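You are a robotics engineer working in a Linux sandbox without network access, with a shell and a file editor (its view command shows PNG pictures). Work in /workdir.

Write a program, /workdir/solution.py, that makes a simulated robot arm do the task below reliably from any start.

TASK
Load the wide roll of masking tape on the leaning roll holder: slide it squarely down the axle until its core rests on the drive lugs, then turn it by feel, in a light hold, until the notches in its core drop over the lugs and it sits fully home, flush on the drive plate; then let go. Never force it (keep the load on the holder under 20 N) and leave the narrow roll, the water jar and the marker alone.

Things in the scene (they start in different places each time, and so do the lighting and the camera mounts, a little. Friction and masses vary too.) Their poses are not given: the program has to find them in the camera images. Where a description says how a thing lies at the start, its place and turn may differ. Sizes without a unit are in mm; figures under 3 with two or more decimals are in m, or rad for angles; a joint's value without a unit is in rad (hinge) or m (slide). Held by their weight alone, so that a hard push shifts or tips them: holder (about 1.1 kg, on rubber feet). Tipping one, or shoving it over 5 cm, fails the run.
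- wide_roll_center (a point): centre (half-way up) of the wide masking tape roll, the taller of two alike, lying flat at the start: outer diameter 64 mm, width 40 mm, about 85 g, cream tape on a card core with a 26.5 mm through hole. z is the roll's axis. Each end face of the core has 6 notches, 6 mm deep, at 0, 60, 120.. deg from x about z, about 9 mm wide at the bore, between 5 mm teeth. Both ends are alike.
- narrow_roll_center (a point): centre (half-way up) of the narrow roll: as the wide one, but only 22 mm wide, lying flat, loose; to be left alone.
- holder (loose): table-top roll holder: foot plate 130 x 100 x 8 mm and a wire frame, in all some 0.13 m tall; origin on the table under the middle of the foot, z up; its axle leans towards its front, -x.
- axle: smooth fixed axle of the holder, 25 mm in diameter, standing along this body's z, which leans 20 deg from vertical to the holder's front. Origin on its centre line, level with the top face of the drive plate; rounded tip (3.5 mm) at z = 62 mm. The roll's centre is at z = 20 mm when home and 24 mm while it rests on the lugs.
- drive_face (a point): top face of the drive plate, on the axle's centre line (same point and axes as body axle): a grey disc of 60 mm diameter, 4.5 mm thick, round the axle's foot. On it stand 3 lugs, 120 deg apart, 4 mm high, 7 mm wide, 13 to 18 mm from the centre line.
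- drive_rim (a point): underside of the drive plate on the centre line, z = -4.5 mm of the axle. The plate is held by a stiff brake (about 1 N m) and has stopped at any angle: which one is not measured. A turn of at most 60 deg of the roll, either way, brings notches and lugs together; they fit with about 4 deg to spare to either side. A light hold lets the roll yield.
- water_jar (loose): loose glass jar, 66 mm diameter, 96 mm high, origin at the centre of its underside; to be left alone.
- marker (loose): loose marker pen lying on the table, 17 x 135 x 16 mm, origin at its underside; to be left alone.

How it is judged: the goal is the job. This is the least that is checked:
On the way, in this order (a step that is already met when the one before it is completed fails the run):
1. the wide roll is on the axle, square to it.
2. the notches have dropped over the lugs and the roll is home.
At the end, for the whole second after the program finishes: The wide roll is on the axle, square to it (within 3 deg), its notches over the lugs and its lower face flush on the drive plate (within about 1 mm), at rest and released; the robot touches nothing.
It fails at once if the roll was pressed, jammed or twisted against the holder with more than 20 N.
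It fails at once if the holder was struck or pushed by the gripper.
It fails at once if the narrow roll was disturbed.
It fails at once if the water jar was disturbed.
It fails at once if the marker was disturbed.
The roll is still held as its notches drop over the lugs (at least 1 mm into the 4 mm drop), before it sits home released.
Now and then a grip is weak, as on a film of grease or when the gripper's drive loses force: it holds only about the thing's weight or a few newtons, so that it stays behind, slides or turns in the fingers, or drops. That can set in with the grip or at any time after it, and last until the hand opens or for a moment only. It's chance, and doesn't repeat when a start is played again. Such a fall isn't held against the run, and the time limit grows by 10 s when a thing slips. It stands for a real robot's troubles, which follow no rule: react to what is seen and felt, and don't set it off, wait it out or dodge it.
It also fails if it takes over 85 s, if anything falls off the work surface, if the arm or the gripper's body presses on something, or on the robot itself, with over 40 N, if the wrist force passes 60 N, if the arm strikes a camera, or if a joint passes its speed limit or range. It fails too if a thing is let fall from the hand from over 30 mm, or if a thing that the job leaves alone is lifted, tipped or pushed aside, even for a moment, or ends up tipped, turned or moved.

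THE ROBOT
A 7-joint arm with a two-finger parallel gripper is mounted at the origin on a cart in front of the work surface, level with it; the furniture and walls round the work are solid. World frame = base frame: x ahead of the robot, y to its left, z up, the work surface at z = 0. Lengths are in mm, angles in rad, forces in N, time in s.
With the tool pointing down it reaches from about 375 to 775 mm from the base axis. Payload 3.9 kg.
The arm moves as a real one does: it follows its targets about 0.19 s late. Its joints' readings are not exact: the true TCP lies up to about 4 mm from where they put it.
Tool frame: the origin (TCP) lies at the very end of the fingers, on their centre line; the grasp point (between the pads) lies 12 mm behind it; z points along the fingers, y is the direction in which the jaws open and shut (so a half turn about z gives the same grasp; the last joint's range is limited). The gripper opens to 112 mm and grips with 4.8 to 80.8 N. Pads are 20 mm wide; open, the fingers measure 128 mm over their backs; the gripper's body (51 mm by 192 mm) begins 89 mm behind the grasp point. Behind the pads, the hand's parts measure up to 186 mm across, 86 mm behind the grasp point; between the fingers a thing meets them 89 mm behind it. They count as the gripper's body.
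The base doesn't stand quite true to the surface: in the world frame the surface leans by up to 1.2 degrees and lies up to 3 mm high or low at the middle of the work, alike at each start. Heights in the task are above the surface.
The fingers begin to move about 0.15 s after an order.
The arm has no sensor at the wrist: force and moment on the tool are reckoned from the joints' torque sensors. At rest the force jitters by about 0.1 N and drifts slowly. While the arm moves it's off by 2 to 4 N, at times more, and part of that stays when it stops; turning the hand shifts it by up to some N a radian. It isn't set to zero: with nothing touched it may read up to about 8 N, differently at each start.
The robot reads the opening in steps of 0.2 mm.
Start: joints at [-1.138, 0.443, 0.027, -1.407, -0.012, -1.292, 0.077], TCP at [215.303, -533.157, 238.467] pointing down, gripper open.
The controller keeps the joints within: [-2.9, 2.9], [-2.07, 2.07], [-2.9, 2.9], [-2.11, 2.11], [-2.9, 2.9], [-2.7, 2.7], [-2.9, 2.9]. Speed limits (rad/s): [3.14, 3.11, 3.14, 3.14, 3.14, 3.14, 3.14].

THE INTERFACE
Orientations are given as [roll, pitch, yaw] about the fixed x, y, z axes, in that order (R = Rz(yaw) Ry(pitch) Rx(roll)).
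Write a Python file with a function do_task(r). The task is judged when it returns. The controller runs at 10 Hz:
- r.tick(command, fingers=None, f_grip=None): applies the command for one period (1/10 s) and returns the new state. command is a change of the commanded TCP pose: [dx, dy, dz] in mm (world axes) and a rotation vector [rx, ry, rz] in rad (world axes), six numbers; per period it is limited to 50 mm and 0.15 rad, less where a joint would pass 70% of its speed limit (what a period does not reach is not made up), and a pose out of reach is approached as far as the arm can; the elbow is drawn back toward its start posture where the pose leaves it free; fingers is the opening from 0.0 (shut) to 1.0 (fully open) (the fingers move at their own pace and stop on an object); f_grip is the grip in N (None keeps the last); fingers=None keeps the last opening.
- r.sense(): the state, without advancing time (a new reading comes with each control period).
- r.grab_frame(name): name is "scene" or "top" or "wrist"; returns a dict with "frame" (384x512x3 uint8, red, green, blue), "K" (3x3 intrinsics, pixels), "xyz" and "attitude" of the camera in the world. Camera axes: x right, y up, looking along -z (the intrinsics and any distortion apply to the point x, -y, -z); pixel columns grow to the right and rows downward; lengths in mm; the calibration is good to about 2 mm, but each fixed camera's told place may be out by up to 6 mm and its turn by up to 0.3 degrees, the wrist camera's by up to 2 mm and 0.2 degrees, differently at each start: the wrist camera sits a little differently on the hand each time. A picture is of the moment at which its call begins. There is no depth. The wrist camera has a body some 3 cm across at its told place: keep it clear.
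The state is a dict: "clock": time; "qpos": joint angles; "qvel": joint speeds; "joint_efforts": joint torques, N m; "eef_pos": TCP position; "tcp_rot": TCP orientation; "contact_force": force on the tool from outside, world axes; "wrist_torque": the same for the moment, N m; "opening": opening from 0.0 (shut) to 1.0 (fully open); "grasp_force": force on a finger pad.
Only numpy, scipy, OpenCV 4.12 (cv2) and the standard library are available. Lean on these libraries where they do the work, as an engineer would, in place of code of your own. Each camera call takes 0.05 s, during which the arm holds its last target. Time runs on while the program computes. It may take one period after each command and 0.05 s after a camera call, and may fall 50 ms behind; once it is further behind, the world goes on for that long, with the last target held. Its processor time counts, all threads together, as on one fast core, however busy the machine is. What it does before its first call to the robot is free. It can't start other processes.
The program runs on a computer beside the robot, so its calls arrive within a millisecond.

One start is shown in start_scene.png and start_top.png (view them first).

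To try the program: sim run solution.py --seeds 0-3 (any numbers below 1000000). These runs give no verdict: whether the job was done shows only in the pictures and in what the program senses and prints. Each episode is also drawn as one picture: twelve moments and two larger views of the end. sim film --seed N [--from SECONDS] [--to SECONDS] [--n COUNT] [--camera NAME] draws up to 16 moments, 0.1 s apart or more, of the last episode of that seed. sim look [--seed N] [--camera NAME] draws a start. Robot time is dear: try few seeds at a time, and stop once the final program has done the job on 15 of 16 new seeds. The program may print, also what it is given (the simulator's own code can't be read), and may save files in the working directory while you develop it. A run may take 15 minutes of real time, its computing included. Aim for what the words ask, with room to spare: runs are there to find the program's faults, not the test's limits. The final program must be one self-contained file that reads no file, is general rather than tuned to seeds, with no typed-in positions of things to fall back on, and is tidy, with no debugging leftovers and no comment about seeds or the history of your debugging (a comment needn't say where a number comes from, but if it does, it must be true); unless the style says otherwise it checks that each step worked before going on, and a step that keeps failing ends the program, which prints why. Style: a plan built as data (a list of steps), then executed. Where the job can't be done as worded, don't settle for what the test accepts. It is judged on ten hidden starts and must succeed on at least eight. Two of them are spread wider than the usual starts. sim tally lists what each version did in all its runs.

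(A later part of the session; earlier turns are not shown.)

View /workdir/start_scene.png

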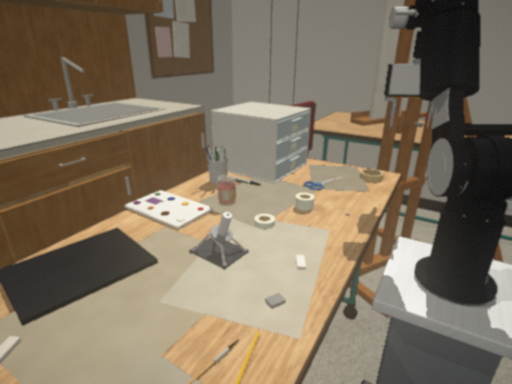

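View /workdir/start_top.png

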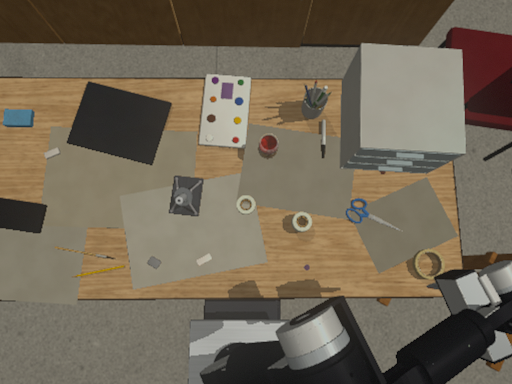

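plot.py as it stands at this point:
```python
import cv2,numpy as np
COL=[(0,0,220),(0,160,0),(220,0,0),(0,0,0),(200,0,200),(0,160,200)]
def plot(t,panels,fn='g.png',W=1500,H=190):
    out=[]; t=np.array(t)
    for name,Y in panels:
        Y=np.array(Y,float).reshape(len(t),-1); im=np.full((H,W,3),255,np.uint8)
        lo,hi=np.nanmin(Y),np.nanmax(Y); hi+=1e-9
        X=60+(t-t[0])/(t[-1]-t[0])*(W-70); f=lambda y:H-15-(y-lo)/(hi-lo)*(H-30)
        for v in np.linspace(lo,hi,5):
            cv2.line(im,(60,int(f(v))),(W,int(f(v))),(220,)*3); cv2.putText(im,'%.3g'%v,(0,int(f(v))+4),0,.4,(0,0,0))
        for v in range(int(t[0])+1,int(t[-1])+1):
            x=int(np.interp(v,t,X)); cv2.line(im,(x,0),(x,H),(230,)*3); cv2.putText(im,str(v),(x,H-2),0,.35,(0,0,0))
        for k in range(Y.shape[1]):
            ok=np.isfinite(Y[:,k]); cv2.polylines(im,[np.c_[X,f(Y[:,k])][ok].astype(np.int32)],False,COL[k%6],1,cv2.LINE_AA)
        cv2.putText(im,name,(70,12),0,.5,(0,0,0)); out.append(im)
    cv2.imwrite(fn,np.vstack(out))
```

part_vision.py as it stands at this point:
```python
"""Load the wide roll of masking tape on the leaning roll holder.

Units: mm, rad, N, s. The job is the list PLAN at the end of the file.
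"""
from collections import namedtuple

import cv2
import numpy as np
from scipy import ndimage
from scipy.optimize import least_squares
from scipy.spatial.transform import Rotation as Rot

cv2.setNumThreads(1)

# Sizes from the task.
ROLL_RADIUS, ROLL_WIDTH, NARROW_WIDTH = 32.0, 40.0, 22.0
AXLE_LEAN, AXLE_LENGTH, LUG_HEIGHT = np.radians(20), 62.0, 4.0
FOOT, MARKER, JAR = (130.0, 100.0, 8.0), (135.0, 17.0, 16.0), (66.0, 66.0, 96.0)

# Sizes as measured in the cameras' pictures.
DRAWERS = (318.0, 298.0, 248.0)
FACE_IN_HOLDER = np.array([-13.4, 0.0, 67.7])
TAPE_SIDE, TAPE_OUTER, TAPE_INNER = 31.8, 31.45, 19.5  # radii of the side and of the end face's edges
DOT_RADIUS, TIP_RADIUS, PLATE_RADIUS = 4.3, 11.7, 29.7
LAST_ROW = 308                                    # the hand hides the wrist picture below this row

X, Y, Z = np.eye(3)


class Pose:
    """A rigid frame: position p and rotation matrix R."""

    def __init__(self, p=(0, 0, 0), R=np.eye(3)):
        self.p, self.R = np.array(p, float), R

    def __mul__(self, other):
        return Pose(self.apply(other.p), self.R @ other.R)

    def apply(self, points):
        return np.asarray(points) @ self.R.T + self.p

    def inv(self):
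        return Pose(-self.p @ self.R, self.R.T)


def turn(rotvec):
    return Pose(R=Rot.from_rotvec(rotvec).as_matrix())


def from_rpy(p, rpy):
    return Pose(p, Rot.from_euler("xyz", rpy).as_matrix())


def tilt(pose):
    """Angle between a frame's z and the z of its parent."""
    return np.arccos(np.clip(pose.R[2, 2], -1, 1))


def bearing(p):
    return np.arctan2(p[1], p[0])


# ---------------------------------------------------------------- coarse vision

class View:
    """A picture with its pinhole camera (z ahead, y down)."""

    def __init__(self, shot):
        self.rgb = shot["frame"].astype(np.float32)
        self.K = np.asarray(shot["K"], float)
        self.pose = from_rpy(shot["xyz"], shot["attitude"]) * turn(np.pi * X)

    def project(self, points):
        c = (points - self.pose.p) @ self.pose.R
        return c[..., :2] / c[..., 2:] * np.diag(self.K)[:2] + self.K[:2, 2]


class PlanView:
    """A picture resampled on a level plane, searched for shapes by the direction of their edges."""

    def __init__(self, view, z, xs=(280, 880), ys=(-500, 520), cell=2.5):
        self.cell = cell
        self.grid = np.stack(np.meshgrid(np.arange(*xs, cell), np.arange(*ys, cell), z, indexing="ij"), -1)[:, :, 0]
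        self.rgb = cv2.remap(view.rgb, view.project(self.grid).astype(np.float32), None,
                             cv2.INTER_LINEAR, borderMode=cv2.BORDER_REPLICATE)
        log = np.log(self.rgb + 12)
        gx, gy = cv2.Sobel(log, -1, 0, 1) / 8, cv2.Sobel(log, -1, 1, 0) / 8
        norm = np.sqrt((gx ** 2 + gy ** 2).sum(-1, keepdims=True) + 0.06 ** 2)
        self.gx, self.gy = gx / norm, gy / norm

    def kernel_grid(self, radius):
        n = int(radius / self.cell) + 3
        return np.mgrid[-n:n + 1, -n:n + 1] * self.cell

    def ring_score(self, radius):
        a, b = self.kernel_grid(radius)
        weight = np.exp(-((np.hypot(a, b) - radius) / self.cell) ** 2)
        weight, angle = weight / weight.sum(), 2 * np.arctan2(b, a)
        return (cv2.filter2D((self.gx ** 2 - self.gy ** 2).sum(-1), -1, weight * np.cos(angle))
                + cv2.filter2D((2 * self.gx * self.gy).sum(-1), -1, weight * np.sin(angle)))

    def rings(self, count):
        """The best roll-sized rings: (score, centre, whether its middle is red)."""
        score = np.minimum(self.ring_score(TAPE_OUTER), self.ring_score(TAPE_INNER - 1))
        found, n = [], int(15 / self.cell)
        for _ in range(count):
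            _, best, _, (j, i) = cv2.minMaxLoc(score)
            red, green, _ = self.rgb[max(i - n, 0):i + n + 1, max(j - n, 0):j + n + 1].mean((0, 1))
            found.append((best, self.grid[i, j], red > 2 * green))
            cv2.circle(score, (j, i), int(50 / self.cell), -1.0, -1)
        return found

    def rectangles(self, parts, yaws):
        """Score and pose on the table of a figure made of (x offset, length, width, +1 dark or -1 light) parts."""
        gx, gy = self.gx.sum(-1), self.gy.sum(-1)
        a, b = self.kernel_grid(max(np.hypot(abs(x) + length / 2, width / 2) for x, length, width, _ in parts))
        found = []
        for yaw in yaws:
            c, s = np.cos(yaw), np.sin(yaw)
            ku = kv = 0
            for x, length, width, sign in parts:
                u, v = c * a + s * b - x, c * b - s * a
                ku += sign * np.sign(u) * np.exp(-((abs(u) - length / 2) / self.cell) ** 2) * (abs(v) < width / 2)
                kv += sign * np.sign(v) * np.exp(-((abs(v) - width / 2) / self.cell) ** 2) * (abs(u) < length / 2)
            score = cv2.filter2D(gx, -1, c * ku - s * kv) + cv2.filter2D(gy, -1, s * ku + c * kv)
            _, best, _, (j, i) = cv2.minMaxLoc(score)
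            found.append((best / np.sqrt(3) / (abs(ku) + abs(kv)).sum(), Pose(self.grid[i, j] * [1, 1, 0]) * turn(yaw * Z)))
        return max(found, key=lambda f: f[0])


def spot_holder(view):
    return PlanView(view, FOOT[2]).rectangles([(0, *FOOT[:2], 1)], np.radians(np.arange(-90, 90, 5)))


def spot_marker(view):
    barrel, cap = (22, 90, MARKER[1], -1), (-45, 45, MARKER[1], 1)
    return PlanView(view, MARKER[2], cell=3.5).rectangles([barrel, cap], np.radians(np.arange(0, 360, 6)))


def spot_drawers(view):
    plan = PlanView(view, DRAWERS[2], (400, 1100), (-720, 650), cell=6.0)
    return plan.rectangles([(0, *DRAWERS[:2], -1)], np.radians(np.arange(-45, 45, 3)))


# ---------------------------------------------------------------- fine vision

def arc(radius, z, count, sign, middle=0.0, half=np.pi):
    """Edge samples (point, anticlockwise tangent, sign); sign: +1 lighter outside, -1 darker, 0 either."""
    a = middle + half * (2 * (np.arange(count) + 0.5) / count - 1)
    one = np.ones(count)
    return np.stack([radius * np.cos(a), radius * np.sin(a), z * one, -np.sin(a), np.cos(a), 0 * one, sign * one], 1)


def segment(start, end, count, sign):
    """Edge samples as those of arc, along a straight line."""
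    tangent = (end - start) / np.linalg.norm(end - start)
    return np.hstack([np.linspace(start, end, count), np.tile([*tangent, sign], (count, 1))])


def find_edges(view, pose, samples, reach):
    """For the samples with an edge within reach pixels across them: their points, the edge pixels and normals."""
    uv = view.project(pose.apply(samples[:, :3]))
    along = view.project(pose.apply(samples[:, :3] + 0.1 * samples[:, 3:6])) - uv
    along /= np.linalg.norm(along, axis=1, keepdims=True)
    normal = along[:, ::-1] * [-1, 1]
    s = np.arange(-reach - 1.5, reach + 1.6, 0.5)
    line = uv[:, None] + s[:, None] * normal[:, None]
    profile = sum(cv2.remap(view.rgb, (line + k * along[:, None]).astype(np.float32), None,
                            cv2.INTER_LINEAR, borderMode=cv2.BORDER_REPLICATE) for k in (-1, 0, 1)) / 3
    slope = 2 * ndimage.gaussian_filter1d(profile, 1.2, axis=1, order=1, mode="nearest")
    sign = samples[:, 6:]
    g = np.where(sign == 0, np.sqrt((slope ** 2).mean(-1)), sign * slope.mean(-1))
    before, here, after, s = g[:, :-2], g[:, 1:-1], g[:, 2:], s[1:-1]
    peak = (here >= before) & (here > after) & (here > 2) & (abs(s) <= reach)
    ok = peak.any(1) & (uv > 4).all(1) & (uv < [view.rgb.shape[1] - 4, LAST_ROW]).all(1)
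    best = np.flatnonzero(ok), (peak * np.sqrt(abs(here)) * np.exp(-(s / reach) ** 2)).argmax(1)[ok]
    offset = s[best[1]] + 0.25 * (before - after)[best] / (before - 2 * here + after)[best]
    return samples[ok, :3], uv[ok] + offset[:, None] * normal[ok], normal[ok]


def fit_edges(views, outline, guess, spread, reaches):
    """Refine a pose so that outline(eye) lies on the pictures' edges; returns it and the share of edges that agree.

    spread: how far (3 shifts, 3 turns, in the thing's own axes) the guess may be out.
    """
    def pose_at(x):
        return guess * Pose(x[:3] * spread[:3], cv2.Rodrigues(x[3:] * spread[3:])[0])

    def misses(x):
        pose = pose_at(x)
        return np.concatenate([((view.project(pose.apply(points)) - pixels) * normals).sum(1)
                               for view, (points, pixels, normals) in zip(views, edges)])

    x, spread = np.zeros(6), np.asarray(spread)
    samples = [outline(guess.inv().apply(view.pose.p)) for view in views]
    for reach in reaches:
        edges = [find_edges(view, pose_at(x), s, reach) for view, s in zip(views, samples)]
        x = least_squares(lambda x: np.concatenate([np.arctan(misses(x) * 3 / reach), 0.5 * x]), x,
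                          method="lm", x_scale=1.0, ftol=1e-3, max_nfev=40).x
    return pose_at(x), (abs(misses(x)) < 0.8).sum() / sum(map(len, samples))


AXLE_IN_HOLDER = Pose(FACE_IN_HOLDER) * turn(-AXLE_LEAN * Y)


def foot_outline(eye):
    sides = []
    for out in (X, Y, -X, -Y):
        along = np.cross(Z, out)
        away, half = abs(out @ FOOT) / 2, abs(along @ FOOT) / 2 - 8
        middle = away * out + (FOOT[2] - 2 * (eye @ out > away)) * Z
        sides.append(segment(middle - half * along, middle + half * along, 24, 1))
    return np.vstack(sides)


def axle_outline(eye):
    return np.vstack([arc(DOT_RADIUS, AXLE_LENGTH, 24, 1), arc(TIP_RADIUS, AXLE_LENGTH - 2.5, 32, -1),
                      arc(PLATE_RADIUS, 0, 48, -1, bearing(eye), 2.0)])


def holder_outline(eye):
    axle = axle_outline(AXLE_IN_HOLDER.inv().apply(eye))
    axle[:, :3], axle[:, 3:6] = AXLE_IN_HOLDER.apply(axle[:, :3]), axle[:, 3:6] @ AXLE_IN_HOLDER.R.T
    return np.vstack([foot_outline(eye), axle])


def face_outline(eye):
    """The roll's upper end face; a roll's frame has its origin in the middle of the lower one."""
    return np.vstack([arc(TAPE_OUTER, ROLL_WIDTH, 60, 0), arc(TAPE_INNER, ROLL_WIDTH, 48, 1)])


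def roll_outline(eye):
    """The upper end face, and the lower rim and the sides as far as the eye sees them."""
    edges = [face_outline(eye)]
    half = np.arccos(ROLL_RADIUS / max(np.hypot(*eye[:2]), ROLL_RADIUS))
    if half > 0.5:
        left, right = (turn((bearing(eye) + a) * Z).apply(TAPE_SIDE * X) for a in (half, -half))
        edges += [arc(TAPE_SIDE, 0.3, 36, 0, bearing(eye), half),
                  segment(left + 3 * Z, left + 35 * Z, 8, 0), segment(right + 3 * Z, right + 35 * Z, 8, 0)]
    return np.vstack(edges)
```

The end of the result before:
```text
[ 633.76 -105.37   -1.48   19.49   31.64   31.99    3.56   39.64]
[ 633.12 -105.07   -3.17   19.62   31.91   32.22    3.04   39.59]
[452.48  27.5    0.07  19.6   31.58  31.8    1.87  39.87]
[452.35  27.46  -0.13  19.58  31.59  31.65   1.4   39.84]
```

```bash
cd /workdir; python3 - <<'E'
s=open('part_vision.py').read()
s=s.replace("arc(TAPE_SIDE, 0.3, 36,","arc(TAPE_SIDE - 0.7, 0.6, 36,").replace("and the lower rim and","and the rounded lower rim and")
open('part_vision.py','w').write(s)
E
python3 t5.py | head -16
cat > part_task.py <<'E'

def fit_held_roll(view, guess):
    """The roll between the pads, which fix it along and square to their y."""
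    return fit_edges([view], roll_outline, guess, [3, 1, 3, 0.002, 0.03, 0.001], (8, 5, 3, 2))


def best_fit(fits, enough=0.65):
    """The first of the fits that is good enough, or else the best."""
    best = None, -1
    for fit in fits:
        best = max(best, fit, key=lambda f: f[1])
        if best[1] >= enough:
            break
    return best


# ---------------------------------------------------------------- the arm

STROKE = 112.0
OPEN, SHUT = 86 / STROKE, 52 / STROKE             # shut fingers stay clear of the axle
LIGHT_HOLD, FIRM_HOLD = 4.8, 25.0
GRASP_HEIGHT, GRASP_BEHIND_TCP = 29.0, 12.0
SHOULDER, WRIST_IN_TOOL = 276.6 * Z, -351.4 * Z   # fitted to the joint readings
WRIST_RANGE = (458.0, 815.0)                      # from the shoulder: the elbow stays off its limits
WORK_RADIUS = 840.0                               # clutter further out isn't surveyed


def hand_points():
    """Points on the hull of the open hand and its camera, in the tool frame."""
    finger = OPEN * STROKE / 2 + 8
    levels = [(10, finger, 0), (12, finger + 10, -25), (15, finger + 22, -50), (20, finger + 34, -75),
              (26, 96, -98), (26, 48, -98), (26, 96, -170), (50, 50, -180), (55, 55, -260)]
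    hull = [(i * x, j * y, z) for x, y, z in levels for i in (-1, 1) for j in (-1, 1)]
    camera = [74, 13, -190] + 25 * np.vstack([np.eye(3), -np.eye(3)])
    return np.vstack([hull, camera])


HAND = hand_points()
ROLL_RIM = arc(ROLL_RADIUS, 0, 12, 0)[:, :3]


class Failed(Exception):
    """A step didn't work; the kind selects the remedy."""

    def __init__(self, kind, why):
        super().__init__(why)
        self.kind = kind


def require(condition, kind, why):
    if not condition:
        raise Failed(kind, why)


def between(a, b, share):
    return Pose(a.p + share * (b.p - a.p), turn(share * rotation_to(a, b)).R @ a.R)


def rotation_to(a, b):
    return Rot.from_matrix(b.R @ a.R.T).as_rotvec()


def grip_with(slant):
    """The tool in the roll's frame, slanted about the jaw axis towards the camera's side."""
    return Pose(GRASP_HEIGHT * Z) * turn(slant * Y) * turn(np.pi * X) * Pose(GRASP_BEHIND_TCP * Z)


def reach_margin(tool):
    distance = np.linalg.norm(tool.apply(WRIST_IN_TOOL) - SHOULDER)
    return min(distance - WRIST_RANGE[0], WRIST_RANGE[1] - distance)


def clearance(points, boxes):
    """Least distance from the points to (pose, size) boxes that stand on the table."""
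    gaps = [WORK_RADIUS - np.hypot(*points.T[:2]).max()]
    for pose, size in boxes:
        out = abs(pose.inv().apply(points)) - np.multiply(size, [0.5, 0.5, 1])
        gaps.append((np.linalg.norm(np.maximum(out, 0), axis=1) + np.minimum(out.max(1), 0)).min())
    return min(gaps)


class Arm:
    """Absolute tool targets on top of the robot's relative commands."""

    def __init__(self, robot):
        self.robot, self.state = robot, robot.sense()
        self.target = self.tool

    @property
    def tool(self):
        return from_rpy(self.state["eef_pos"], self.state["tcp_rot"])

    @property
    def force(self):
        return np.asarray(self.state["contact_force"], float)

    @property
    def holds_roll(self):
        return abs(self.state["opening"] * STROKE - 2 * ROLL_RADIUS) < 4

    def look(self, camera="wrist"):
        self.state = self.robot.sense()
        return View(self.robot.grab_frame(camera))

    def step(self, target, **gripper):
        command = np.concatenate([target.p - self.target.p, rotation_to(self.target, target)])
        self.state, self.target = self.robot.tick(command, **gripper), target

    def wait(self, ticks, **gripper):
        for _ in range(ticks):
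            self.step(self.target, **gripper)

    def move(self, goal, speed=280.0, watch=lambda: None):
        start = self.target
        seconds = max(np.linalg.norm(goal.p - start.p) / speed, np.linalg.norm(rotation_to(start, goal)) / 0.9)
        for t in np.linspace(0, 1, int(seconds * 10) + 4)[1:]:
            self.step(between(start, goal, t * t * (3 - 2 * t)))
            watch()

    def move_guarded(self, goal, speed):
        free = self.force

        def watch():
            if np.linalg.norm(self.force - free) > 12:
                self.step(self.tool)
                raise Failed("blocked", "the hand met something on its way")

        self.move(goal, speed, watch)

    def settle(self):
        """Come to rest on the target, making up for what the controller cut short."""
        goal = self.target
        for _ in range(3):
            self.wait(5)
            if np.linalg.norm(self.tool.p - goal.p) < 5 and np.linalg.norm(rotation_to(self.tool, goal)) < 0.015:
                return
            self.wait(4)
            self.target = self.tool
            self.move(goal, 100)
        raise Failed("reach", "the arm doesn't reach its target")


# ---------------------------------------------------------------- working on the axle

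SWEEP = np.radians(66)                            # a notch pitch and a little more
HOVER = AXLE_LENGTH + 26                          # heights: of the roll's lower face over the drive plate
FORCE_LIMIT = 14.0
SEEN = 0.4                                        # least share of an outline that must be found


class Slide:
    """Moves the held roll along and about the axle. It gives way to side loads and watches the roll yield."""

    def __init__(self, job, height):
        self.job, self.arm = job, job.arm
        self.grip = job.held.inv()
        self.height, self.angle, self.side = height, 0.0, np.zeros(3)
        self.zero = self.arm.force

    @property
    def load(self):
        """Force on the roll, in the axle's axes."""
        return (self.arm.force - self.zero) @ self.job.axle.R

    @property
    def roll(self):
        """Where the roll is, in the axle's frame."""
        return self.job.on_axle(0, self.angle).inv() * self.arm.tool * self.job.held

    @property
    def yielded(self):
        """How far the roll has been pushed up between the pads."""
        return (self.grip * self.job.held).p[2]

    def command(self):
        return Pose(self.job.axle.R @ self.side) * self.job.on_axle(self.height, self.angle) * self.grip

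    def approach(self):
        """Come down to the axle's tip, trimming the aim and zeroing the force on the way."""
        for _ in range(50):
            if self.roll.p[2] < AXLE_LENGTH + 3:
                return
            self.height -= np.clip((self.height - AXLE_LENGTH) / 8, 0.8, 2.5)
            if self.height < HOVER - 8:
                self.side -= 0.2 * self.roll.p * [1, 1, 0]
            self.arm.step(self.command())
            self.job.check_holding()
            self.zero = self.zero + 0.3 * (self.arm.force - self.zero)
        raise Failed("reach", "the arm doesn't come down to the axle")

    def advance(self, down, angle=0.0):
        """One period of motion in contact, then a look at the roll."""
        side_load = self.load * [1, 1, 0]
        self.side += 0.04 * side_load * (1 - 3 / max(np.linalg.norm(side_load), 3))
        self.height, self.angle = self.height - down, self.angle + angle
        self.arm.step(self.command())
        if np.linalg.norm(self.load) > FORCE_LIMIT:
            self.arm.step(self.arm.tool)
            raise Failed("blocked", "the roll binds on the holder")
        self.job.track_roll()
        require(-7 < self.yielded < 10, "slipped", f"the roll has moved {self.yielded:.0f} mm in the fingers")

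    def press(self):
        """Feed the roll down until it stops and yields in the fingers; returns its height."""
        stops = []
        for _ in range(90):
            clear = LUG_HEIGHT + 6 < self.height < AXLE_LENGTH - 10 and self.load[2] < 4
            self.advance(2.4 if clear else 0.9 if self.height > LUG_HEIGHT + 2 and self.load[2] < 4 else 0.45)
            stops.append((self.roll.p[2], self.yielded))
            if any(height - stops[-1][0] < 0.4 and self.yielded - yielded > 0.7 for height, yielded in stops[-6:]):
                return stops[-1][0]
            require(self.height + self.yielded > self.roll.p[2] - 8, "blocked", "the roll doesn't yield")
        raise Failed("blocked", "the roll doesn't come to a stop")

    def turn_until_it_gives(self, level):
        """Turn the roll, leaning on the lugs, until the load falls away or it sinks; False if it never does."""
        self.advance(0)
        loads = [self.load[2]]
        while self.angle < SWEEP:
            self.advance(0.15 * (self.load[2] < loads[0] - 1.5), np.radians(1.3))
            if self.load[2] < max(loads[-3:]) - 3.5 or self.roll.p[2] < level - 0.9:
                return True
            loads.append(self.load[2])
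        return False


# ---------------------------------------------------------------- the steps

class Job:
    """What is known about the scene, and the steps that act on it."""

    def __init__(self, robot):
        self.arm = Arm(robot)
        self.parked = self.arm.tool
        self.rings, self.fixtures = [], []        # from the top camera
        self.holder = self.axle = self.site = None
        self.drift = np.zeros(3)                  # how far the axle seems to move as the hand turns through SWEEP
        self.grip = self.held = None              # the tool on the roll as planned; the roll in the tool as seen
        self.slide = None
        self.level, self.home = None, 0.0         # heights: where the roll last stopped, and where it is home

    # -- helpers

    def on_axle(self, height, angle=0.0):
        return self.axle * Pose(height * Z + self.drift * angle / SWEEP) * turn(angle * Z)

    def set_holder(self, pose):
        """The axle's frame is turned so that half-way through the sweep the camera faces away from the base."""
        self.holder = pose
        self.axle = pose * AXLE_IN_HOLDER * turn((bearing(pose.p) - bearing(pose.R[:, 0]) - SWEEP / 2) * Z)

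    def obstacles(self, roll_at=None):
        holder = [(self.holder, (*FOOT[:2], 30)), (self.holder * Pose(-8 * X), (95, 80, 82)),
                  (self.holder * Pose(-25 * X), (50, 28, 132))]
        rings = [(Pose(p * [1, 1, 0]), JAR if red else (64, 64, ROLL_WIDTH)) for _, p, red in self.rings
                 if roll_at is None or np.hypot(*(p - roll_at)[:2]) > 40]
        return holder + rings + self.fixtures

    def travel(self, goal, carrying=False):
        """Go to goal by the lowest way that is clear."""
        start = self.arm.target
        points = np.vstack([HAND, self.held.apply(ROLL_RIM)]) if carrying else HAND
        boxes = self.obstacles(self.site.p if carrying else None)

        def room(way):
            return min(clearance(between(a, b, t).apply(points), boxes)
                       for a, b in zip(way, way[1:]) for t in np.linspace(0, 1, 20))

        wanted = min(25, *(clearance(end.apply(points), boxes) - 4 for end in (start, goal)))
        for height in (0, 130, 170, 210, 250, 300):
            over = [Pose([*end.p[:2], height], end.R) for end in (start, goal) if end.p[2] < height - 5]
            if room([start, *over, goal]) >= wanted:
                break
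        for pose in (*over, goal):
            self.arm.move(pose, watch=self.check_holding if carrying else lambda: None)

    def grasp_frame(self, centre):
        """The frame of a roll on the table, turned to give the hand the most room."""
        boxes = self.obstacles(centre)
        flat = Pose(centre) * turn(np.cross(Z, self.holder.R[:, 2]))
        options = []
        for yaw in np.arange(-2.1, 2.11, 0.1):
            frame = flat * turn((bearing(centre) + yaw) * Z)
            tools = [frame * Pose(up * Z) * self.grip for up in (0, 130)]
            room = clearance(tools[0].apply(HAND), boxes)
            strain = min(0, *(reach_margin(tool) + 10 for tool in tools))
            options.append((min(room, 32) - 4 * abs(yaw) + 2 * strain, room, frame))
        return max(options, key=lambda o: o[0])[1:]

    def check_holding(self):
        require(self.arm.holds_roll, "dropped", "the roll isn't in the fingers")

    def track_roll(self):
        """Measure where the roll sits in the hand."""
        self.check_holding()
        view = self.arm.look()
        last = self.arm.tool * self.held
        pivot = Pose(GRASP_HEIGHT * Z)
        guesses = (last * Pose(dz * Z) * pivot * turn(a * Y) * pivot.inv()
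                   for a in (0, 0.2, -0.2) for dz in (0, -8, 8, -16))
        pose, share = best_fit((fit_held_roll(view, guess) for guess in guesses), 0.55)
        require(share > SEEN, "slipped", "the roll isn't seen where it was held")
        self.held = self.arm.tool.inv() * pose

    def check_seating_in_hand(self, shift, angle):
        self.track_roll()
        moved = self.grip * self.held
        distance = np.linalg.norm(moved.apply(GRASP_HEIGHT * Z) - GRASP_HEIGHT * Z)
        require(distance < shift and tilt(moved) < angle, "slipped",
                f"the roll has moved {distance:.0f} mm and {np.degrees(tilt(moved)):.0f} deg in the fingers")

    def measure_level(self):
        """Measure the height of the roll that sits free on the axle."""
        view = self.arm.look()
        angle = np.clip(bearing((self.axle.inv() * self.arm.tool * self.grip.inv()).R[:, 0]), 0, SWEEP)
        pose, share = best_fit((fit_edges([view], roll_outline, self.on_axle(height, angle),
                                          [0.7, 0.7, 4, 0.01, 0.01, 0.001], (6, 4, 2, 2))
                                for height in (0, LUG_HEIGHT)), 1)
        require(share > SEEN, "dropped", "the roll isn't seen on the axle")
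        self.level = self.axle.inv().apply(pose.p)[2]

    @property
    def is_home(self):
        return self.level < self.home + LUG_HEIGHT / 2

    # -- steps of the job

    def survey(self):
        view = self.arm.look("top")
        score, holder = spot_holder(view)
        require(score > 0.5, "unseen", "the holder isn't seen from above")
        self.set_holder(holder)
        self.rings = [ring for ring in PlanView(view, (ROLL_WIDTH + NARROW_WIDTH) / 2).rings(5)
                      if ring[0] > 0.35 and np.hypot(*(ring[1] - holder.p)[:2]) > 55]
        self.fixtures = [(pose, size) for (score, pose), size
                         in ((spot_marker(view), MARKER), (spot_drawers(view), DRAWERS)) if score > 0.45]

    def choose_grip(self):
        """Near the base the elbow can't fold enough to point the hand along the axle: slant it as little as will do."""
        for slant in np.radians(np.arange(0, 31, 2)):
            self.grip = grip_with(slant)
            if all(reach_margin(self.on_axle(height, angle) * self.grip) > 0
                   for height in (0, HOVER) for angle in (0, SWEEP / 2, SWEEP)):
                return
        raise Failed("reach", "the holder stands out of reach")

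    def measure_holder(self):
        """Look from both ends of the sweep, so that the camera's mounting error cancels at each."""
        views = []
        for pose in (self.on_axle(HOVER - 10, SWEEP), self.on_axle(HOVER + 20) * Pose([20, 70, 0]),
                     self.on_axle(HOVER - 10)):
            self.travel(pose * self.grip)
            self.arm.settle()
            views.append(self.arm.look())
        pose, _ = fit_edges(views[1:], foot_outline, self.holder, [10, 10, 4, 0.005, 0.005, 0.1], (16, 12, 8, 4))
        pose, share = fit_edges(views[1:], holder_outline, pose, [10, 10, 4, 0.015, 0.015, 0.1], (5, 3, 2, 2))
        turned, turned_share = fit_edges(views[:1], holder_outline, pose, [3, 3, 1, 0.003, 0.003, 0.005], (8, 5, 3, 2))
        require(min(share, turned_share) > 0.5, "unseen", "the holder's outline doesn't fit the wrist pictures")
        self.set_holder(pose)
        self.drift = (self.axle.inv() * turned * AXLE_IN_HOLDER).apply(ROLL_WIDTH / 2 * Z)

    def find_wide_roll(self):
        """Look at each ring from close by: the height of its face tells the wide roll from the narrow one."""
        self.arm.wait(1, fingers=OPEN)
        for _, centre, red in self.rings:
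            if red:
                continue
            _, frame = self.grasp_frame(centre * [1, 1, 0])
            self.travel(frame * Pose(110 * Z) * self.grip)
            self.arm.settle()
            view = self.arm.look()
            fits = []
            for width in (ROLL_WIDTH, NARROW_WIDTH):
                near = PlanView(view, width, centre[0] + [-70, 70] * np.ones(2), centre[1] + [-70, 70] * np.ones(2), 1.5)
                guess = Pose(near.rings(1)[0][1] - ROLL_WIDTH * Z, frame.R)
                fits.append(fit_edges([view], face_outline, guess, [6, 6, 8, 0.005, 0.005, 0.001], (6, 4, 2, 2)))
            pose, share = best_fit(fits, 1)
            if share > 0.5 and abs(pose.p[2]) < (ROLL_WIDTH - NARROW_WIDTH) / 2:
                room, self.site = self.grasp_frame(pose.p)
                require(room > 3, "reach", "there is no room for the hand round the wide roll")
                return
        raise Failed("unseen", "no wide roll is seen lying flat")

    def grasp_roll(self):
        self.arm.move(self.site * Pose(110 * Z) * self.grip)
        self.arm.move_guarded(self.site * Pose(40 * Z) * self.grip, 150)
        self.arm.settle()
        self.site, share = fit_edges([self.arm.look()], roll_outline, self.site,
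                                     [4, 4, 3, 0.001, 0.001, 0.001], (8, 5, 3, 2))
        require(share > SEEN, "unseen", "the wide roll isn't seen under the hand")
        self.arm.move_guarded(self.site * self.grip, 60)
        self.arm.wait(3)
        self.arm.wait(5, fingers=SHUT, f_grip=LIGHT_HOLD)
        self.arm.wait(2, f_grip=FIRM_HOLD)
        self.check_holding()

    def lift_roll(self):
        self.held = self.grip.inv()
        self.arm.move(self.site * Pose(14 * Z) * self.grip, 50)
        self.arm.wait(2)
        self.check_seating_in_hand(5, 0.07)
        self.arm.move(self.site * Pose(70 * Z) * self.grip, 150, self.check_holding)

    def carry_to_axle(self):
        self.travel(self.on_axle(HOVER + 15) * self.grip, carrying=True)
        self.arm.settle()

    def aim_at_axle(self):
        self.check_seating_in_hand(9, 0.2)
        grip = self.held.inv()
        require(all(reach_margin(self.on_axle(0, angle) * grip) > -20 for angle in (0, SWEEP)),
                "slipped", "the roll has turned too far in the fingers")
        self.arm.move(self.on_axle(HOVER) * grip, 60, self.check_holding)
        self.slide = Slide(self, HOVER)
        self.slide.approach()
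        self.track_roll()
        roll = self.slide.roll
        require(np.hypot(*roll.p[:2]) < 1.5 and tilt(roll) < 0.04, "blocked", "the roll isn't in line with the axle")

    def slide_onto_lugs(self):
        self.arm.wait(1, f_grip=LIGHT_HOLD)
        self.level = self.slide.press()
        require(self.level < LUG_HEIGHT + 2.5, "blocked", f"the roll sticks {self.level:.0f} mm above the drive plate")

    def turn_until_home(self):
        lugs = self.level
        while not self.is_home:
            gave = self.slide.turn_until_it_gives(self.level)
            self.level = self.slide.press()
            if lugs - self.level > 0.75 * LUG_HEIGHT:
                self.home = self.level
            require(gave or self.is_home, "slipped", "the notches haven't dropped in a whole sweep")

    def let_go(self):
        self.arm.step(self.arm.tool)
        self.arm.wait(6, fingers=OPEN)
        require(self.arm.state["opening"] > OPEN - 0.05, "blocked", "the fingers don't open")

    def withdraw(self):
        height = (self.axle.inv() * self.arm.target * self.grip.inv()).p[2]
        self.arm.move(Pose(self.axle.R[:, 2] * max(HOVER - height, 0)) * self.arm.target, 100)
        self.arm.wait(5)

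    def confirm_home(self):
        self.measure_level()
        require(self.is_home, "slipped", f"the roll sits {self.level:.0f} mm above the drive plate")

    # -- steps that only remedies use

    def park(self):
        """Clear the top camera's view."""
        self.arm.wait(3, fingers=OPEN)
        self.arm.move(Pose(max(220 - self.arm.target.p[2], 0) * Z) * self.arm.target)
        self.travel(self.parked)
        self.arm.wait(3)

    def put_back(self):
        """Set the roll down where it came from; in a light hold it levels itself on the table."""
        if np.hypot(*(self.arm.target.p - self.site.p)[:2]) > 25:
            self.travel(self.site * Pose(70 * Z) * self.grip, carrying=True)
            self.arm.move(self.site * Pose(28 * Z) * self.grip, 100, self.check_holding)
        self.arm.wait(1, f_grip=LIGHT_HOLD)
        self.arm.move(self.site * self.grip, 30)
        self.arm.wait(2)
        self.arm.wait(5, fingers=OPEN)

    def back_off(self):
        """Draw the roll back up the axle."""
        self.slide.height = HOVER
        self.arm.move(self.slide.command(), 40, self.check_holding)
        self.arm.wait(3, f_grip=FIRM_HOLD)

    def regrasp_on_axle(self):
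        """Take a fresh light hold of the roll where it rests, at the start of the sweep."""
        self.measure_level()
        self.arm.move_guarded(self.on_axle(self.level) * self.grip, 60)
        self.arm.settle()
        self.arm.wait(6, fingers=SHUT, f_grip=LIGHT_HOLD)
        self.held = self.grip.inv()
        self.slide = Slide(self, self.level)
        self.level = self.slide.press()


# ---------------------------------------------------------------- the plan

# remedies: for each kind of failure, the steps that mend it and the action with which the plan resumes.
Step = namedtuple("Step", "name action remedies", defaults=[{}])
Remedy = namedtuple("Remedy", "steps resume")

START_OVER = Remedy([Step("clear the view", Job.park)], Job.survey)
PICK_AGAIN = Remedy([Step("put the roll back", Job.put_back, {"dropped": START_OVER})], Job.grasp_roll)
AIM_AGAIN = Remedy([Step("back off the axle", Job.back_off)], Job.aim_at_axle)
HOLD_AGAIN = Remedy([Step("loosen the hold", Job.let_go),
                     Step("take a fresh hold", Job.regrasp_on_axle, {"dropped": START_OVER})], Job.turn_until_home)

PLAN = [
    Step("survey the table", Job.survey, {"unseen": START_OVER}),
    Step("choose the grip", Job.choose_grip),
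    Step("measure the holder", Job.measure_holder, {"unseen": START_OVER}),
    Step("find the wide roll", Job.find_wide_roll, {"unseen": START_OVER}),
    Step("grasp the roll", Job.grasp_roll, {"unseen": START_OVER, "blocked": START_OVER, "dropped": START_OVER}),
    Step("lift the roll", Job.lift_roll, {"slipped": PICK_AGAIN, "dropped": START_OVER}),
    Step("carry it to the axle", Job.carry_to_axle, {"dropped": START_OVER}),
    Step("aim at the axle", Job.aim_at_axle, {"slipped": PICK_AGAIN, "blocked": AIM_AGAIN, "dropped": HOLD_AGAIN}),
    Step("slide it onto the lugs", Job.slide_onto_lugs,
         {"blocked": AIM_AGAIN, "slipped": HOLD_AGAIN, "dropped": HOLD_AGAIN}),
    Step("turn it until home", Job.turn_until_home,
         {"blocked": HOLD_AGAIN, "slipped": HOLD_AGAIN, "dropped": HOLD_AGAIN}),
    Step("let go", Job.let_go),
    Step("withdraw", Job.withdraw),
    Step("confirm it is home", Job.confirm_home, {"slipped": HOLD_AGAIN}),
]
MAX_FAILURES = 3


def do_task(r):
    job, queue, failures = Job(r), list(PLAN), Counter()
    while queue:
        step = queue.pop(0)
        try:
            step.action(job)
        except Failed as failure:
            failures[step.name] += 1
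            remedy = step.remedies.get(failure.kind)
            if remedy is None or failures[step.name] >= MAX_FAILURES:
                print(f"Giving up at '{step.name}': {failure}.")
                return
            print(f"'{step.name}' failed: {failure}. Trying again.")
            queue = remedy.steps + PLAN[[s.action for s in PLAN].index(remedy.resume):]
    print(f"The wide roll is home: seen {job.level:+.1f} mm from the drive plate.")
E
sed -i 's/from collections import namedtuple/from collections import Counter, namedtuple/' part_vision.py
cat part_vision.py part_task.py > solution.py
cat > dbg_tail.py <<'E'


import pickle as _pk, os as _os
np.set_printoptions(precision=2,suppress=True,linewidth=200)
_D={'log':[],'fr':[],'sl':[],'ev':[]}; _do=do_task; _J=[]
class _R:
    def __init__(s,r): s.r=r
    def sense(s): return s.r.sense()
    def tick(s,c,**k):
        st=s.r.tick(c,**k); _D['log'].append(st); return st
    def grab_frame(s,n):
        st=s.r.sense(); f=s.r.grab_frame(n); _D['fr'].append((n,f,st)); return f
_adv=Slide.advance
def _advance(s,d,a=0.):
    try: _adv(s,d,a)
    finally: _D['sl'].append(dict(t=s.arm.state['clock'],h=s.height,a=np.degrees(s.angle),side=s.side.copy(),load=s.load,p=s.roll.p,rv=np.degrees(Rot.from_matrix(s.roll.R).as_rotvec()),y=s.yielded,tq=s.arm.state['wrist_torque']@s.job.axle.R,q=_Q[-1],g=s.arm.state['grasp_force']))
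Slide.advance=_advance
_pr=Slide.press
def _press(s):
    h=_pr(s); _P.append('%.1f@%.0f(F%.1f y%.1f)'%(h,np.degrees(s.angle),s.load[2],s.yielded)); return h
Slide.press=_press; _P=[]
_fe=fit_edges; _Q=[]
def fit_edges(*a):
    o=_fe(*a); _Q.append(o[1]); return o
_W={}; _T=[]
def _wrap(f):
    if f in _W.values(): return f
    def g(j):
        _J[:]=[j]; n=len(_Q)
        try: f(j)
        finally:
            q=_Q[n:]; _T.append('%s %.1f%s'%(f.__name__[:9],j.arm.state['clock'],' q%.2f-%.2f'%(min(q),max(q)) if q else ''))
    return _W.setdefault(f,g)
_seen=set()
def _steps(L):
    if id(L) in _seen: return
    _seen.add(id(L))
    for i,s in enumerate(L):
        L[i]=s._replace(action=_wrap(s.action))
        for k,rm in s.remedies.items():
            s.remedies[k]=rm._replace(resume=_wrap(rm.resume)); _steps(rm.steps)
_steps(PLAN)
def do_task(r):
    try: _do(_R(r))
    finally:
        j=_J[0]; tag="%d"%(abs(_D['fr'][0][1]['xyz'][0])*1000)
        print(' | '.join(_T)); print('press',*_P)
        print(tag,'holder',j.holder.p,np.degrees(j.holder.R[:2,2]),'drift',j.drift,'slant %.0f'%(180-np.degrees(tilt(j.grip))),'site',j.site and (j.site.p,round(bearing(j.site.R[:,0])-bearing(j.site.p),1),round(j.grasp_frame(j.site.p)[0])),'q4 %.2f'%min(s['qpos'][3] for s in _D['log']))
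        _D['axle']=(j.axle.p,j.axle.R); _D['grip']=(j.grip.p,j.grip.R); _D['holder']=(j.holder.p,j.holder.R)
        _pk.dump(_D,open(f'/workdir/data/c_{tag}.pkl','wb'))
E
cat > v3.py <<'E'
import pickle,sys,cv2,numpy as np
from plot import *
O=[]
for tag in sys.argv[1:]:
    D=pickle.load(open(f'data/c_{tag}.pkl','rb')); S=D['sl']; g=lambda k:np.array([s[k] for s in S])
    plot(g('t'),[(tag+' z, cmd, yield',np.clip(np.c_[g('p')[:,2],g('h'),g('y')],-8,12)),('load',g('load')),('xy, side',np.c_[g('p')[:,:2],g('side')[:,:2]]),('tilt',g('rv')[:,:2]),('angle',g('a')),('tq z, q',np.c_[g('tq')[:,2]-g('tq')[0,2],g('q')])],W=950,H=170); O.append(cv2.imread('g.png'))
if len(O)%2: O.append(O[0]*0)
cv2.imwrite('g.png',np.vstack([np.hstack(O[i:i+2]) for i in range(0,len(O),2)]))
E
cat solution.py dbg_tail.py > dbg.py; sim run dbg.py --seeds 0; sim run dbg.py --seeds 20; python3 v3.py 328090 334519; df -h . | tail -1
```

View /workdir/g.png

```text
open [ 0.18  0.58 -0.29] [-0.11  0.15 -0.  ] 0.78 0.009 [ 634.59 -105.57   -0.35]
held [ 0.35 -0.09  0.27] [-0.24  0.18  0.  ] 0.78 0.008 [ 634.62 -105.92   -0.11]
up [ 0.33 -0.04  0.07] [-0.21  0.17  0.  ] 0.75 0.008 [ 634.07 -106.15    7.45]
pressed [-0.49 -0.06  2.53] [-0.17  0.29  0.  ] 0.75 0.008 [ 634.58 -105.91   -0.16]
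over [2.52 0.04 3.47] [-0.09 -0.26  0.  ] 0.81 0.008 [568.74 227.35 171.4 ]
over2 [ 2.3  -0.02  3.46] [-0.19 -0.    0.  ] 0.79 0.008 [572.61 235.17 147.15]
turned [ 2.31 -0.04  3.42] [-0.19 -0.03  0.  ] 0.76 0.008 [572.37 236.13 147.1 ]
low [ 2.36 -0.    3.41] [-0.19 -0.05  0.  ] 0.76 0.008 [576.16 234.96 136.32]
open [0.89 0.88 0.04] [ 0.3   0.19 -0.  ] 0.78 0.008 [453.11  27.75   0.86]
held [1.35 0.63 0.64] [ 0.41  0.27 -0.  ] 0.76 0.007 [452.76  26.92   1.1 ]
up [1.38 0.61 0.55] [ 0.21  0.2  -0.  ] 0.78 0.007 [453.49  27.48   9.06]
pressed [1.   0.61 3.41] [ 0.23  0.23 -0.  ] 0.79 0.007 [453.58  27.57   1.09]
over [3.08 0.61 2.22] [ 0.14 -0.11 -0.  ] 0.79 0.007 [420.67 150.23 167.48]
over2 [3.26 0.56 2.36] [ 0.16 -0.12 -0.  ] 0.74 0.007 [422.   168.42 146.12]
turned [3.36 0.59 2.46] [ 0.13 -0.27  0.  ] 0.82 0.007 [420.57 168.57 145.39]
low [3.41 0.55 2.48] [ 0.03 -0.36  0.  ] 0.82 0.007 [425.69 170.1  135.5 ]
seed 0: stopped at 55.14 s: the program stopped with an error, or used up its computing time (55.14 s, 0.69 s of it while the program computed)
  peaks (forces smoothed over 0.04 s; joint_speed as a share of its limit): {'wrist_N': 10.98, 'joint_speed': 0.41}
  printed:
    Traceback (most recent call last):
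      File "/workdir/dbg.py", line 821, in do_task
        _pk.dump(_D,open(f'/workdir/data/c_{tag}.pkl','wb'))
        ~~~~~~~~^^^^^^^^^^^^^^^^^^^^^^^^^^^^^^^^^^^^^^^^^^^^
    OSError: [Errno 27] File too large
    'confirm it is home' failed: the roll sits 6 mm above the drive plate. Trying again.
    'confirm it is home' failed: the roll sits 6 mm above the drive plate. Trying again.
    Giving up at 'confirm it is home': the roll sits 6 mm above the drive plate.
    survey 0.0 | choose_gr 0.0 | measure_h 7.6 q0.80-0.95 | find_wide 10.5 q0.80-0.81 | grasp_rol 14.0 q0.90-0.90 | lift_roll 15.3 q0.78-0.78 | carry_to_ 18.4 | aim_at_ax 20.8 q0.79-0.79 | slide_ont 26.7 q0.66-0.81 | turn_unti 31.7 q0.71-0.78 | let_go 32.4 | withdraw 34.0 | confirm_h 34.0 q0.89-0.89 | let_go 34.8 | regrasp_o 38.2 q0.74-0.89 | turn_unti 42.1 q0.71-0.76 | let_go 42.9 | withdraw 44.5 | confirm_h 44.5 q0.90-0.90 | let_go 45.2 | regrasp_o 48.7 q0.71-0.88 | turn_unti 52.7 q0.71-0.76 | let_go 53.5 | withdraw 55.1 | confirm_h 55.1 q0.89-0.90
    press 5.2@0(F9.3 y1.1) 4.1@4(F8.8 y3.1) 2.6@8(F8.1 y5.0) 1.5@12(F9.1 y7.0) 5.2@0(F6.3 y0.2) 4.4@3(F4.9 y3.1) 3.4@6(F5.8 y6.5) 5.2@0(F6.4 y0.2) 3.9@4(F5.5 y3.0) 2.8@8(F4.2 y6.2)
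    328090 holder [611.67 223.97   0.37] [-0.35 -0.45] drift [ 0.88 -2.11 19.35] slant 0 site (array([ 634.34, -105.48,   -0.57]), np.float64(0.0), 46) q4 -2.10
seed 0 drawn, picture: /workdir/pics/film_9_0.png
1 run
seed 20: ran (50.57 s, 0.82 s of it while the program computed)
  peaks (forces smoothed over 0.04 s; joint_speed as a share of its limit): {'wrist_N': 16.87, 'joint_speed': 0.69}
  printed:
    'confirm it is home' failed: the roll sits 1 mm above the drive plate. Trying again.
    'confirm it is home' failed: the roll sits 1 mm above the drive plate. Trying again.
    The wide roll is home: seen +0.7 mm from the drive plate.
    survey 0.0 | choose_gr 0.0 | measure_h 8.8 q0.76-0.93 | find_wide 13.7 q0.93-0.95 | grasp_rol 17.7 q0.89-0.89 | lift_roll 19.0 q0.76-0.76 | carry_to_ 20.8 | aim_at_ax 23.1 q0.74-0.76 | slide_ont 29.3 q0.68-0.80 | turn_unti 33.7 q0.63-0.71 | let_go 34.4 | withdraw 36.1 | confirm_h 36.1 q0.84-0.84 | let_go 36.9 | regrasp_o 40.3 q0.68-0.85 | turn_unti 40.3 | let_go 41.0 | withdraw 42.6 | confirm_h 42.6 q0.81-0.82 | let_go 43.4 | regrasp_o 46.8 q0.68-0.82 | turn_unti 46.8 | let_go 47.5 | withdraw 49.1 | confirm_h 49.1 q0.83-0.83
    press 4.7@0(F8.0 y1.1) 2.8@4(F7.5 y2.8) -1.2@8(F6.2 y4.7) 0.7@0(F4.1 y0.8) 0.8@0(F5.2 y0.9)
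    334519 holder [463.11 171.07   0.35] [-0.36 -0.77] drift [-0.62 -1.51 19.56] slant 16 site (array([453.86,  27.78,   1.14]), np.float64(-0.6), 34) q4 -2.11
seed 20 drawn, picture: /workdir/pics/film_10_20.png
1 run
/dev/vda        252G  2.3G   79G   3% /
Traceback (most recent call last):
  File "/workdir/v3.py", line 5, in <module>
    D=pickle.load(open(f'data/c_{tag}.pkl','rb')); S=D['sl']; g=lambda k:np.array([s[k] for s in S])
_pickle.UnpicklingError: pickle data was truncated
```

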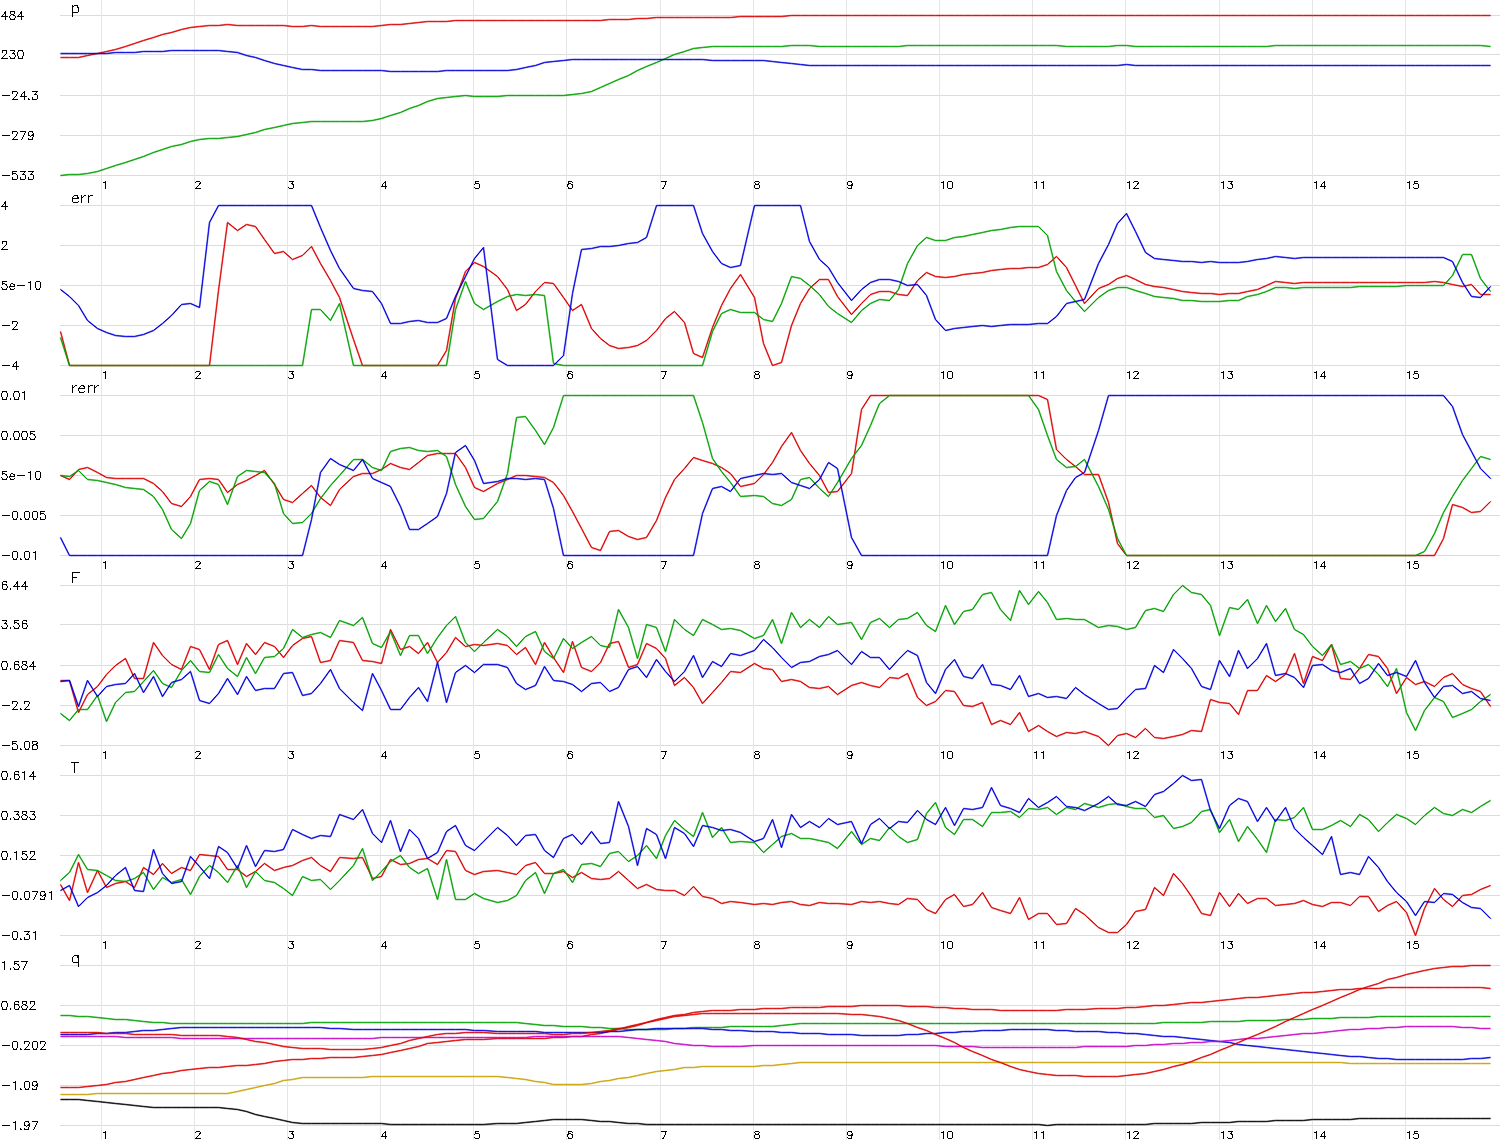

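```bash
cd /workdir; python3 - <<'E'
s=open('solution.py').read()
s=s.replace("self.drift = (self.axle.inv() * turned * AXLE_IN_HOLDER).apply(ROLL_WIDTH / 2 * Z)","self.drift = (self.axle.inv() * turned * AXLE_IN_HOLDER).p")
s=s.replace('''def between(a, b, share):
    return Pose(a.p + share * (b.p - a.p), turn(share * rotation_to(a, b)).R @ a.R)
''','''def between(a, b, share):
    """A pose part of the way from a to b, going round the base rather than past it."""
    start, end = bearing(a.p), bearing(b.p)
    a, b = turn(-start * Z) * a, turn(-end * Z) * b
    blend = Pose(a.p + share * (b.p - a.p), turn(share * rotation_to(a, b)).R @ a.R)
    return turn((start + share * (end - start)) * Z) * blend
''')
s=s.replace("return Pose(R=Rot.from_rotvec(rotvec).as_matrix())","return Pose(R=cv2.Rodrigues(np.asarray(rotvec, float))[0])")
s=s.replace("Pose(x[:3] * spread[:3], cv2.Rodrigues(x[3:] * spread[3:])[0])","Pose(x[:3] * spread[:3]) * turn(x[3:] * spread[3:])")
open('solution.py','w').write(s)
s=open('dbg_tail.py').read()
s=s.replace("        _pk.dump","        for _,f,_s in _D['fr']: f['frame']=cv2.imencode('.jpg',f['frame'],[1,96,7,0x111111])[1]\n        _pk.dump")
open('dbg_tail.py','w').write(s)
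E
cat solution.py dbg_tail.py > dbg.py; sim run dbg.py --seeds 0; sim run dbg.py --seeds 11; python3 v3.py $(ls -t data | head -2 | tr -dc '0-9\n')
```

View /workdir/g.png

```text
seed 0: ran (29.22 s, 0.87 s of it while the program computed)
  peaks (forces smoothed over 0.04 s; joint_speed as a share of its limit): {'wrist_N': 1.95, 'joint_speed': 0.32}
  printed:
    'aim at the axle' failed: the roll isn't in line with the axle. Trying again.
    'aim at the axle' failed: the roll isn't in line with the axle. Trying again.
    Giving up at 'aim at the axle': the roll isn't in line with the axle.
    survey 0.0 | choose_gr 0.0 | measure_h 8.1 q0.79-0.95 | find_wide 11.0 q0.81-0.81 | grasp_rol 14.5 q0.91-0.91 | lift_roll 15.8 q0.79-0.79 | carry_to_ 18.9 | aim_at_ax 21.3 q0.81-0.84 | back_off 22.5 | aim_at_ax 24.6 q0.79-0.82 | back_off 25.8 | aim_at_ax 27.9 q0.78-0.82
    press
    328090 holder [611.66 224.     0.27] [-0.35 -0.48] drift [ 0.82 -2.03 -0.56] slant 0 site (array([ 634.4 , -105.49,   -0.42]), np.float64(0.0), 46) q4 -1.76
seed 0 drawn, picture: /workdir/pics/film_11_0.png
1 run
seed 11: ran (37.64 s, 0.89 s of it while the program computed)
  peaks (forces smoothed over 0.04 s; joint_speed as a share of its limit): {'wrist_N': 11.99, 'joint_speed': 0.29}
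  printed:
    The wide roll is home: seen -1.2 mm from the drive plate.
    survey 0.0 | choose_gr 0.0 | measure_h 7.7 q0.72-1.00 | find_wide 10.4 q0.98-0.98 | grasp_rol 13.9 q0.89-0.89 | lift_roll 15.2 q0.84-0.84 | carry_to_ 18.2 | aim_at_ax 20.6 q0.70-0.74 | slide_ont 26.9 q0.68-0.79 | turn_unti 33.8 q0.65-0.74 | let_go 34.5 | withdraw 36.2 | confirm_h 36.2 q0.80-0.80
    press 4.6@0(F9.5 y1.4) 4.7@30(F9.0 y4.3) 0.9@35(F8.0 y5.3)
    305388 holder [462.76 163.71  -1.01] [-0.23 -0.31] drift [ 1.55 -2.33 -1.08] slant 12 site (array([570.86, -89.55,  -1.35]), np.float64(0.0), 35) q4 -2.05
seed 11 drawn, picture: /workdir/pics/film_12_11.png
1 run
Traceback (most recent call last):
  File "/workdir/v3.py", line 6, in <module>
    plot(g('t'),[(tag+' z, cmd, yield',np.clip(np.c_[g('p')[:,2],g('h'),g('y')],-8,12)),('load',g('load')),('xy, side',np.c_[g('p')[:,:2],g('side')[:,:2]]),('tilt',g('rv')[:,:2]),('angle',g('a')),('tq z, q',np.c_[g('tq')[:,2]-g('tq')[0,2],g('q')])],W=950,H=170); O.append(cv2.imread('g.png'))
                                                     ~~~~~~^^^^^
IndexError: too many indices for array: array is 1-dimensional, but 2 were indexed
```

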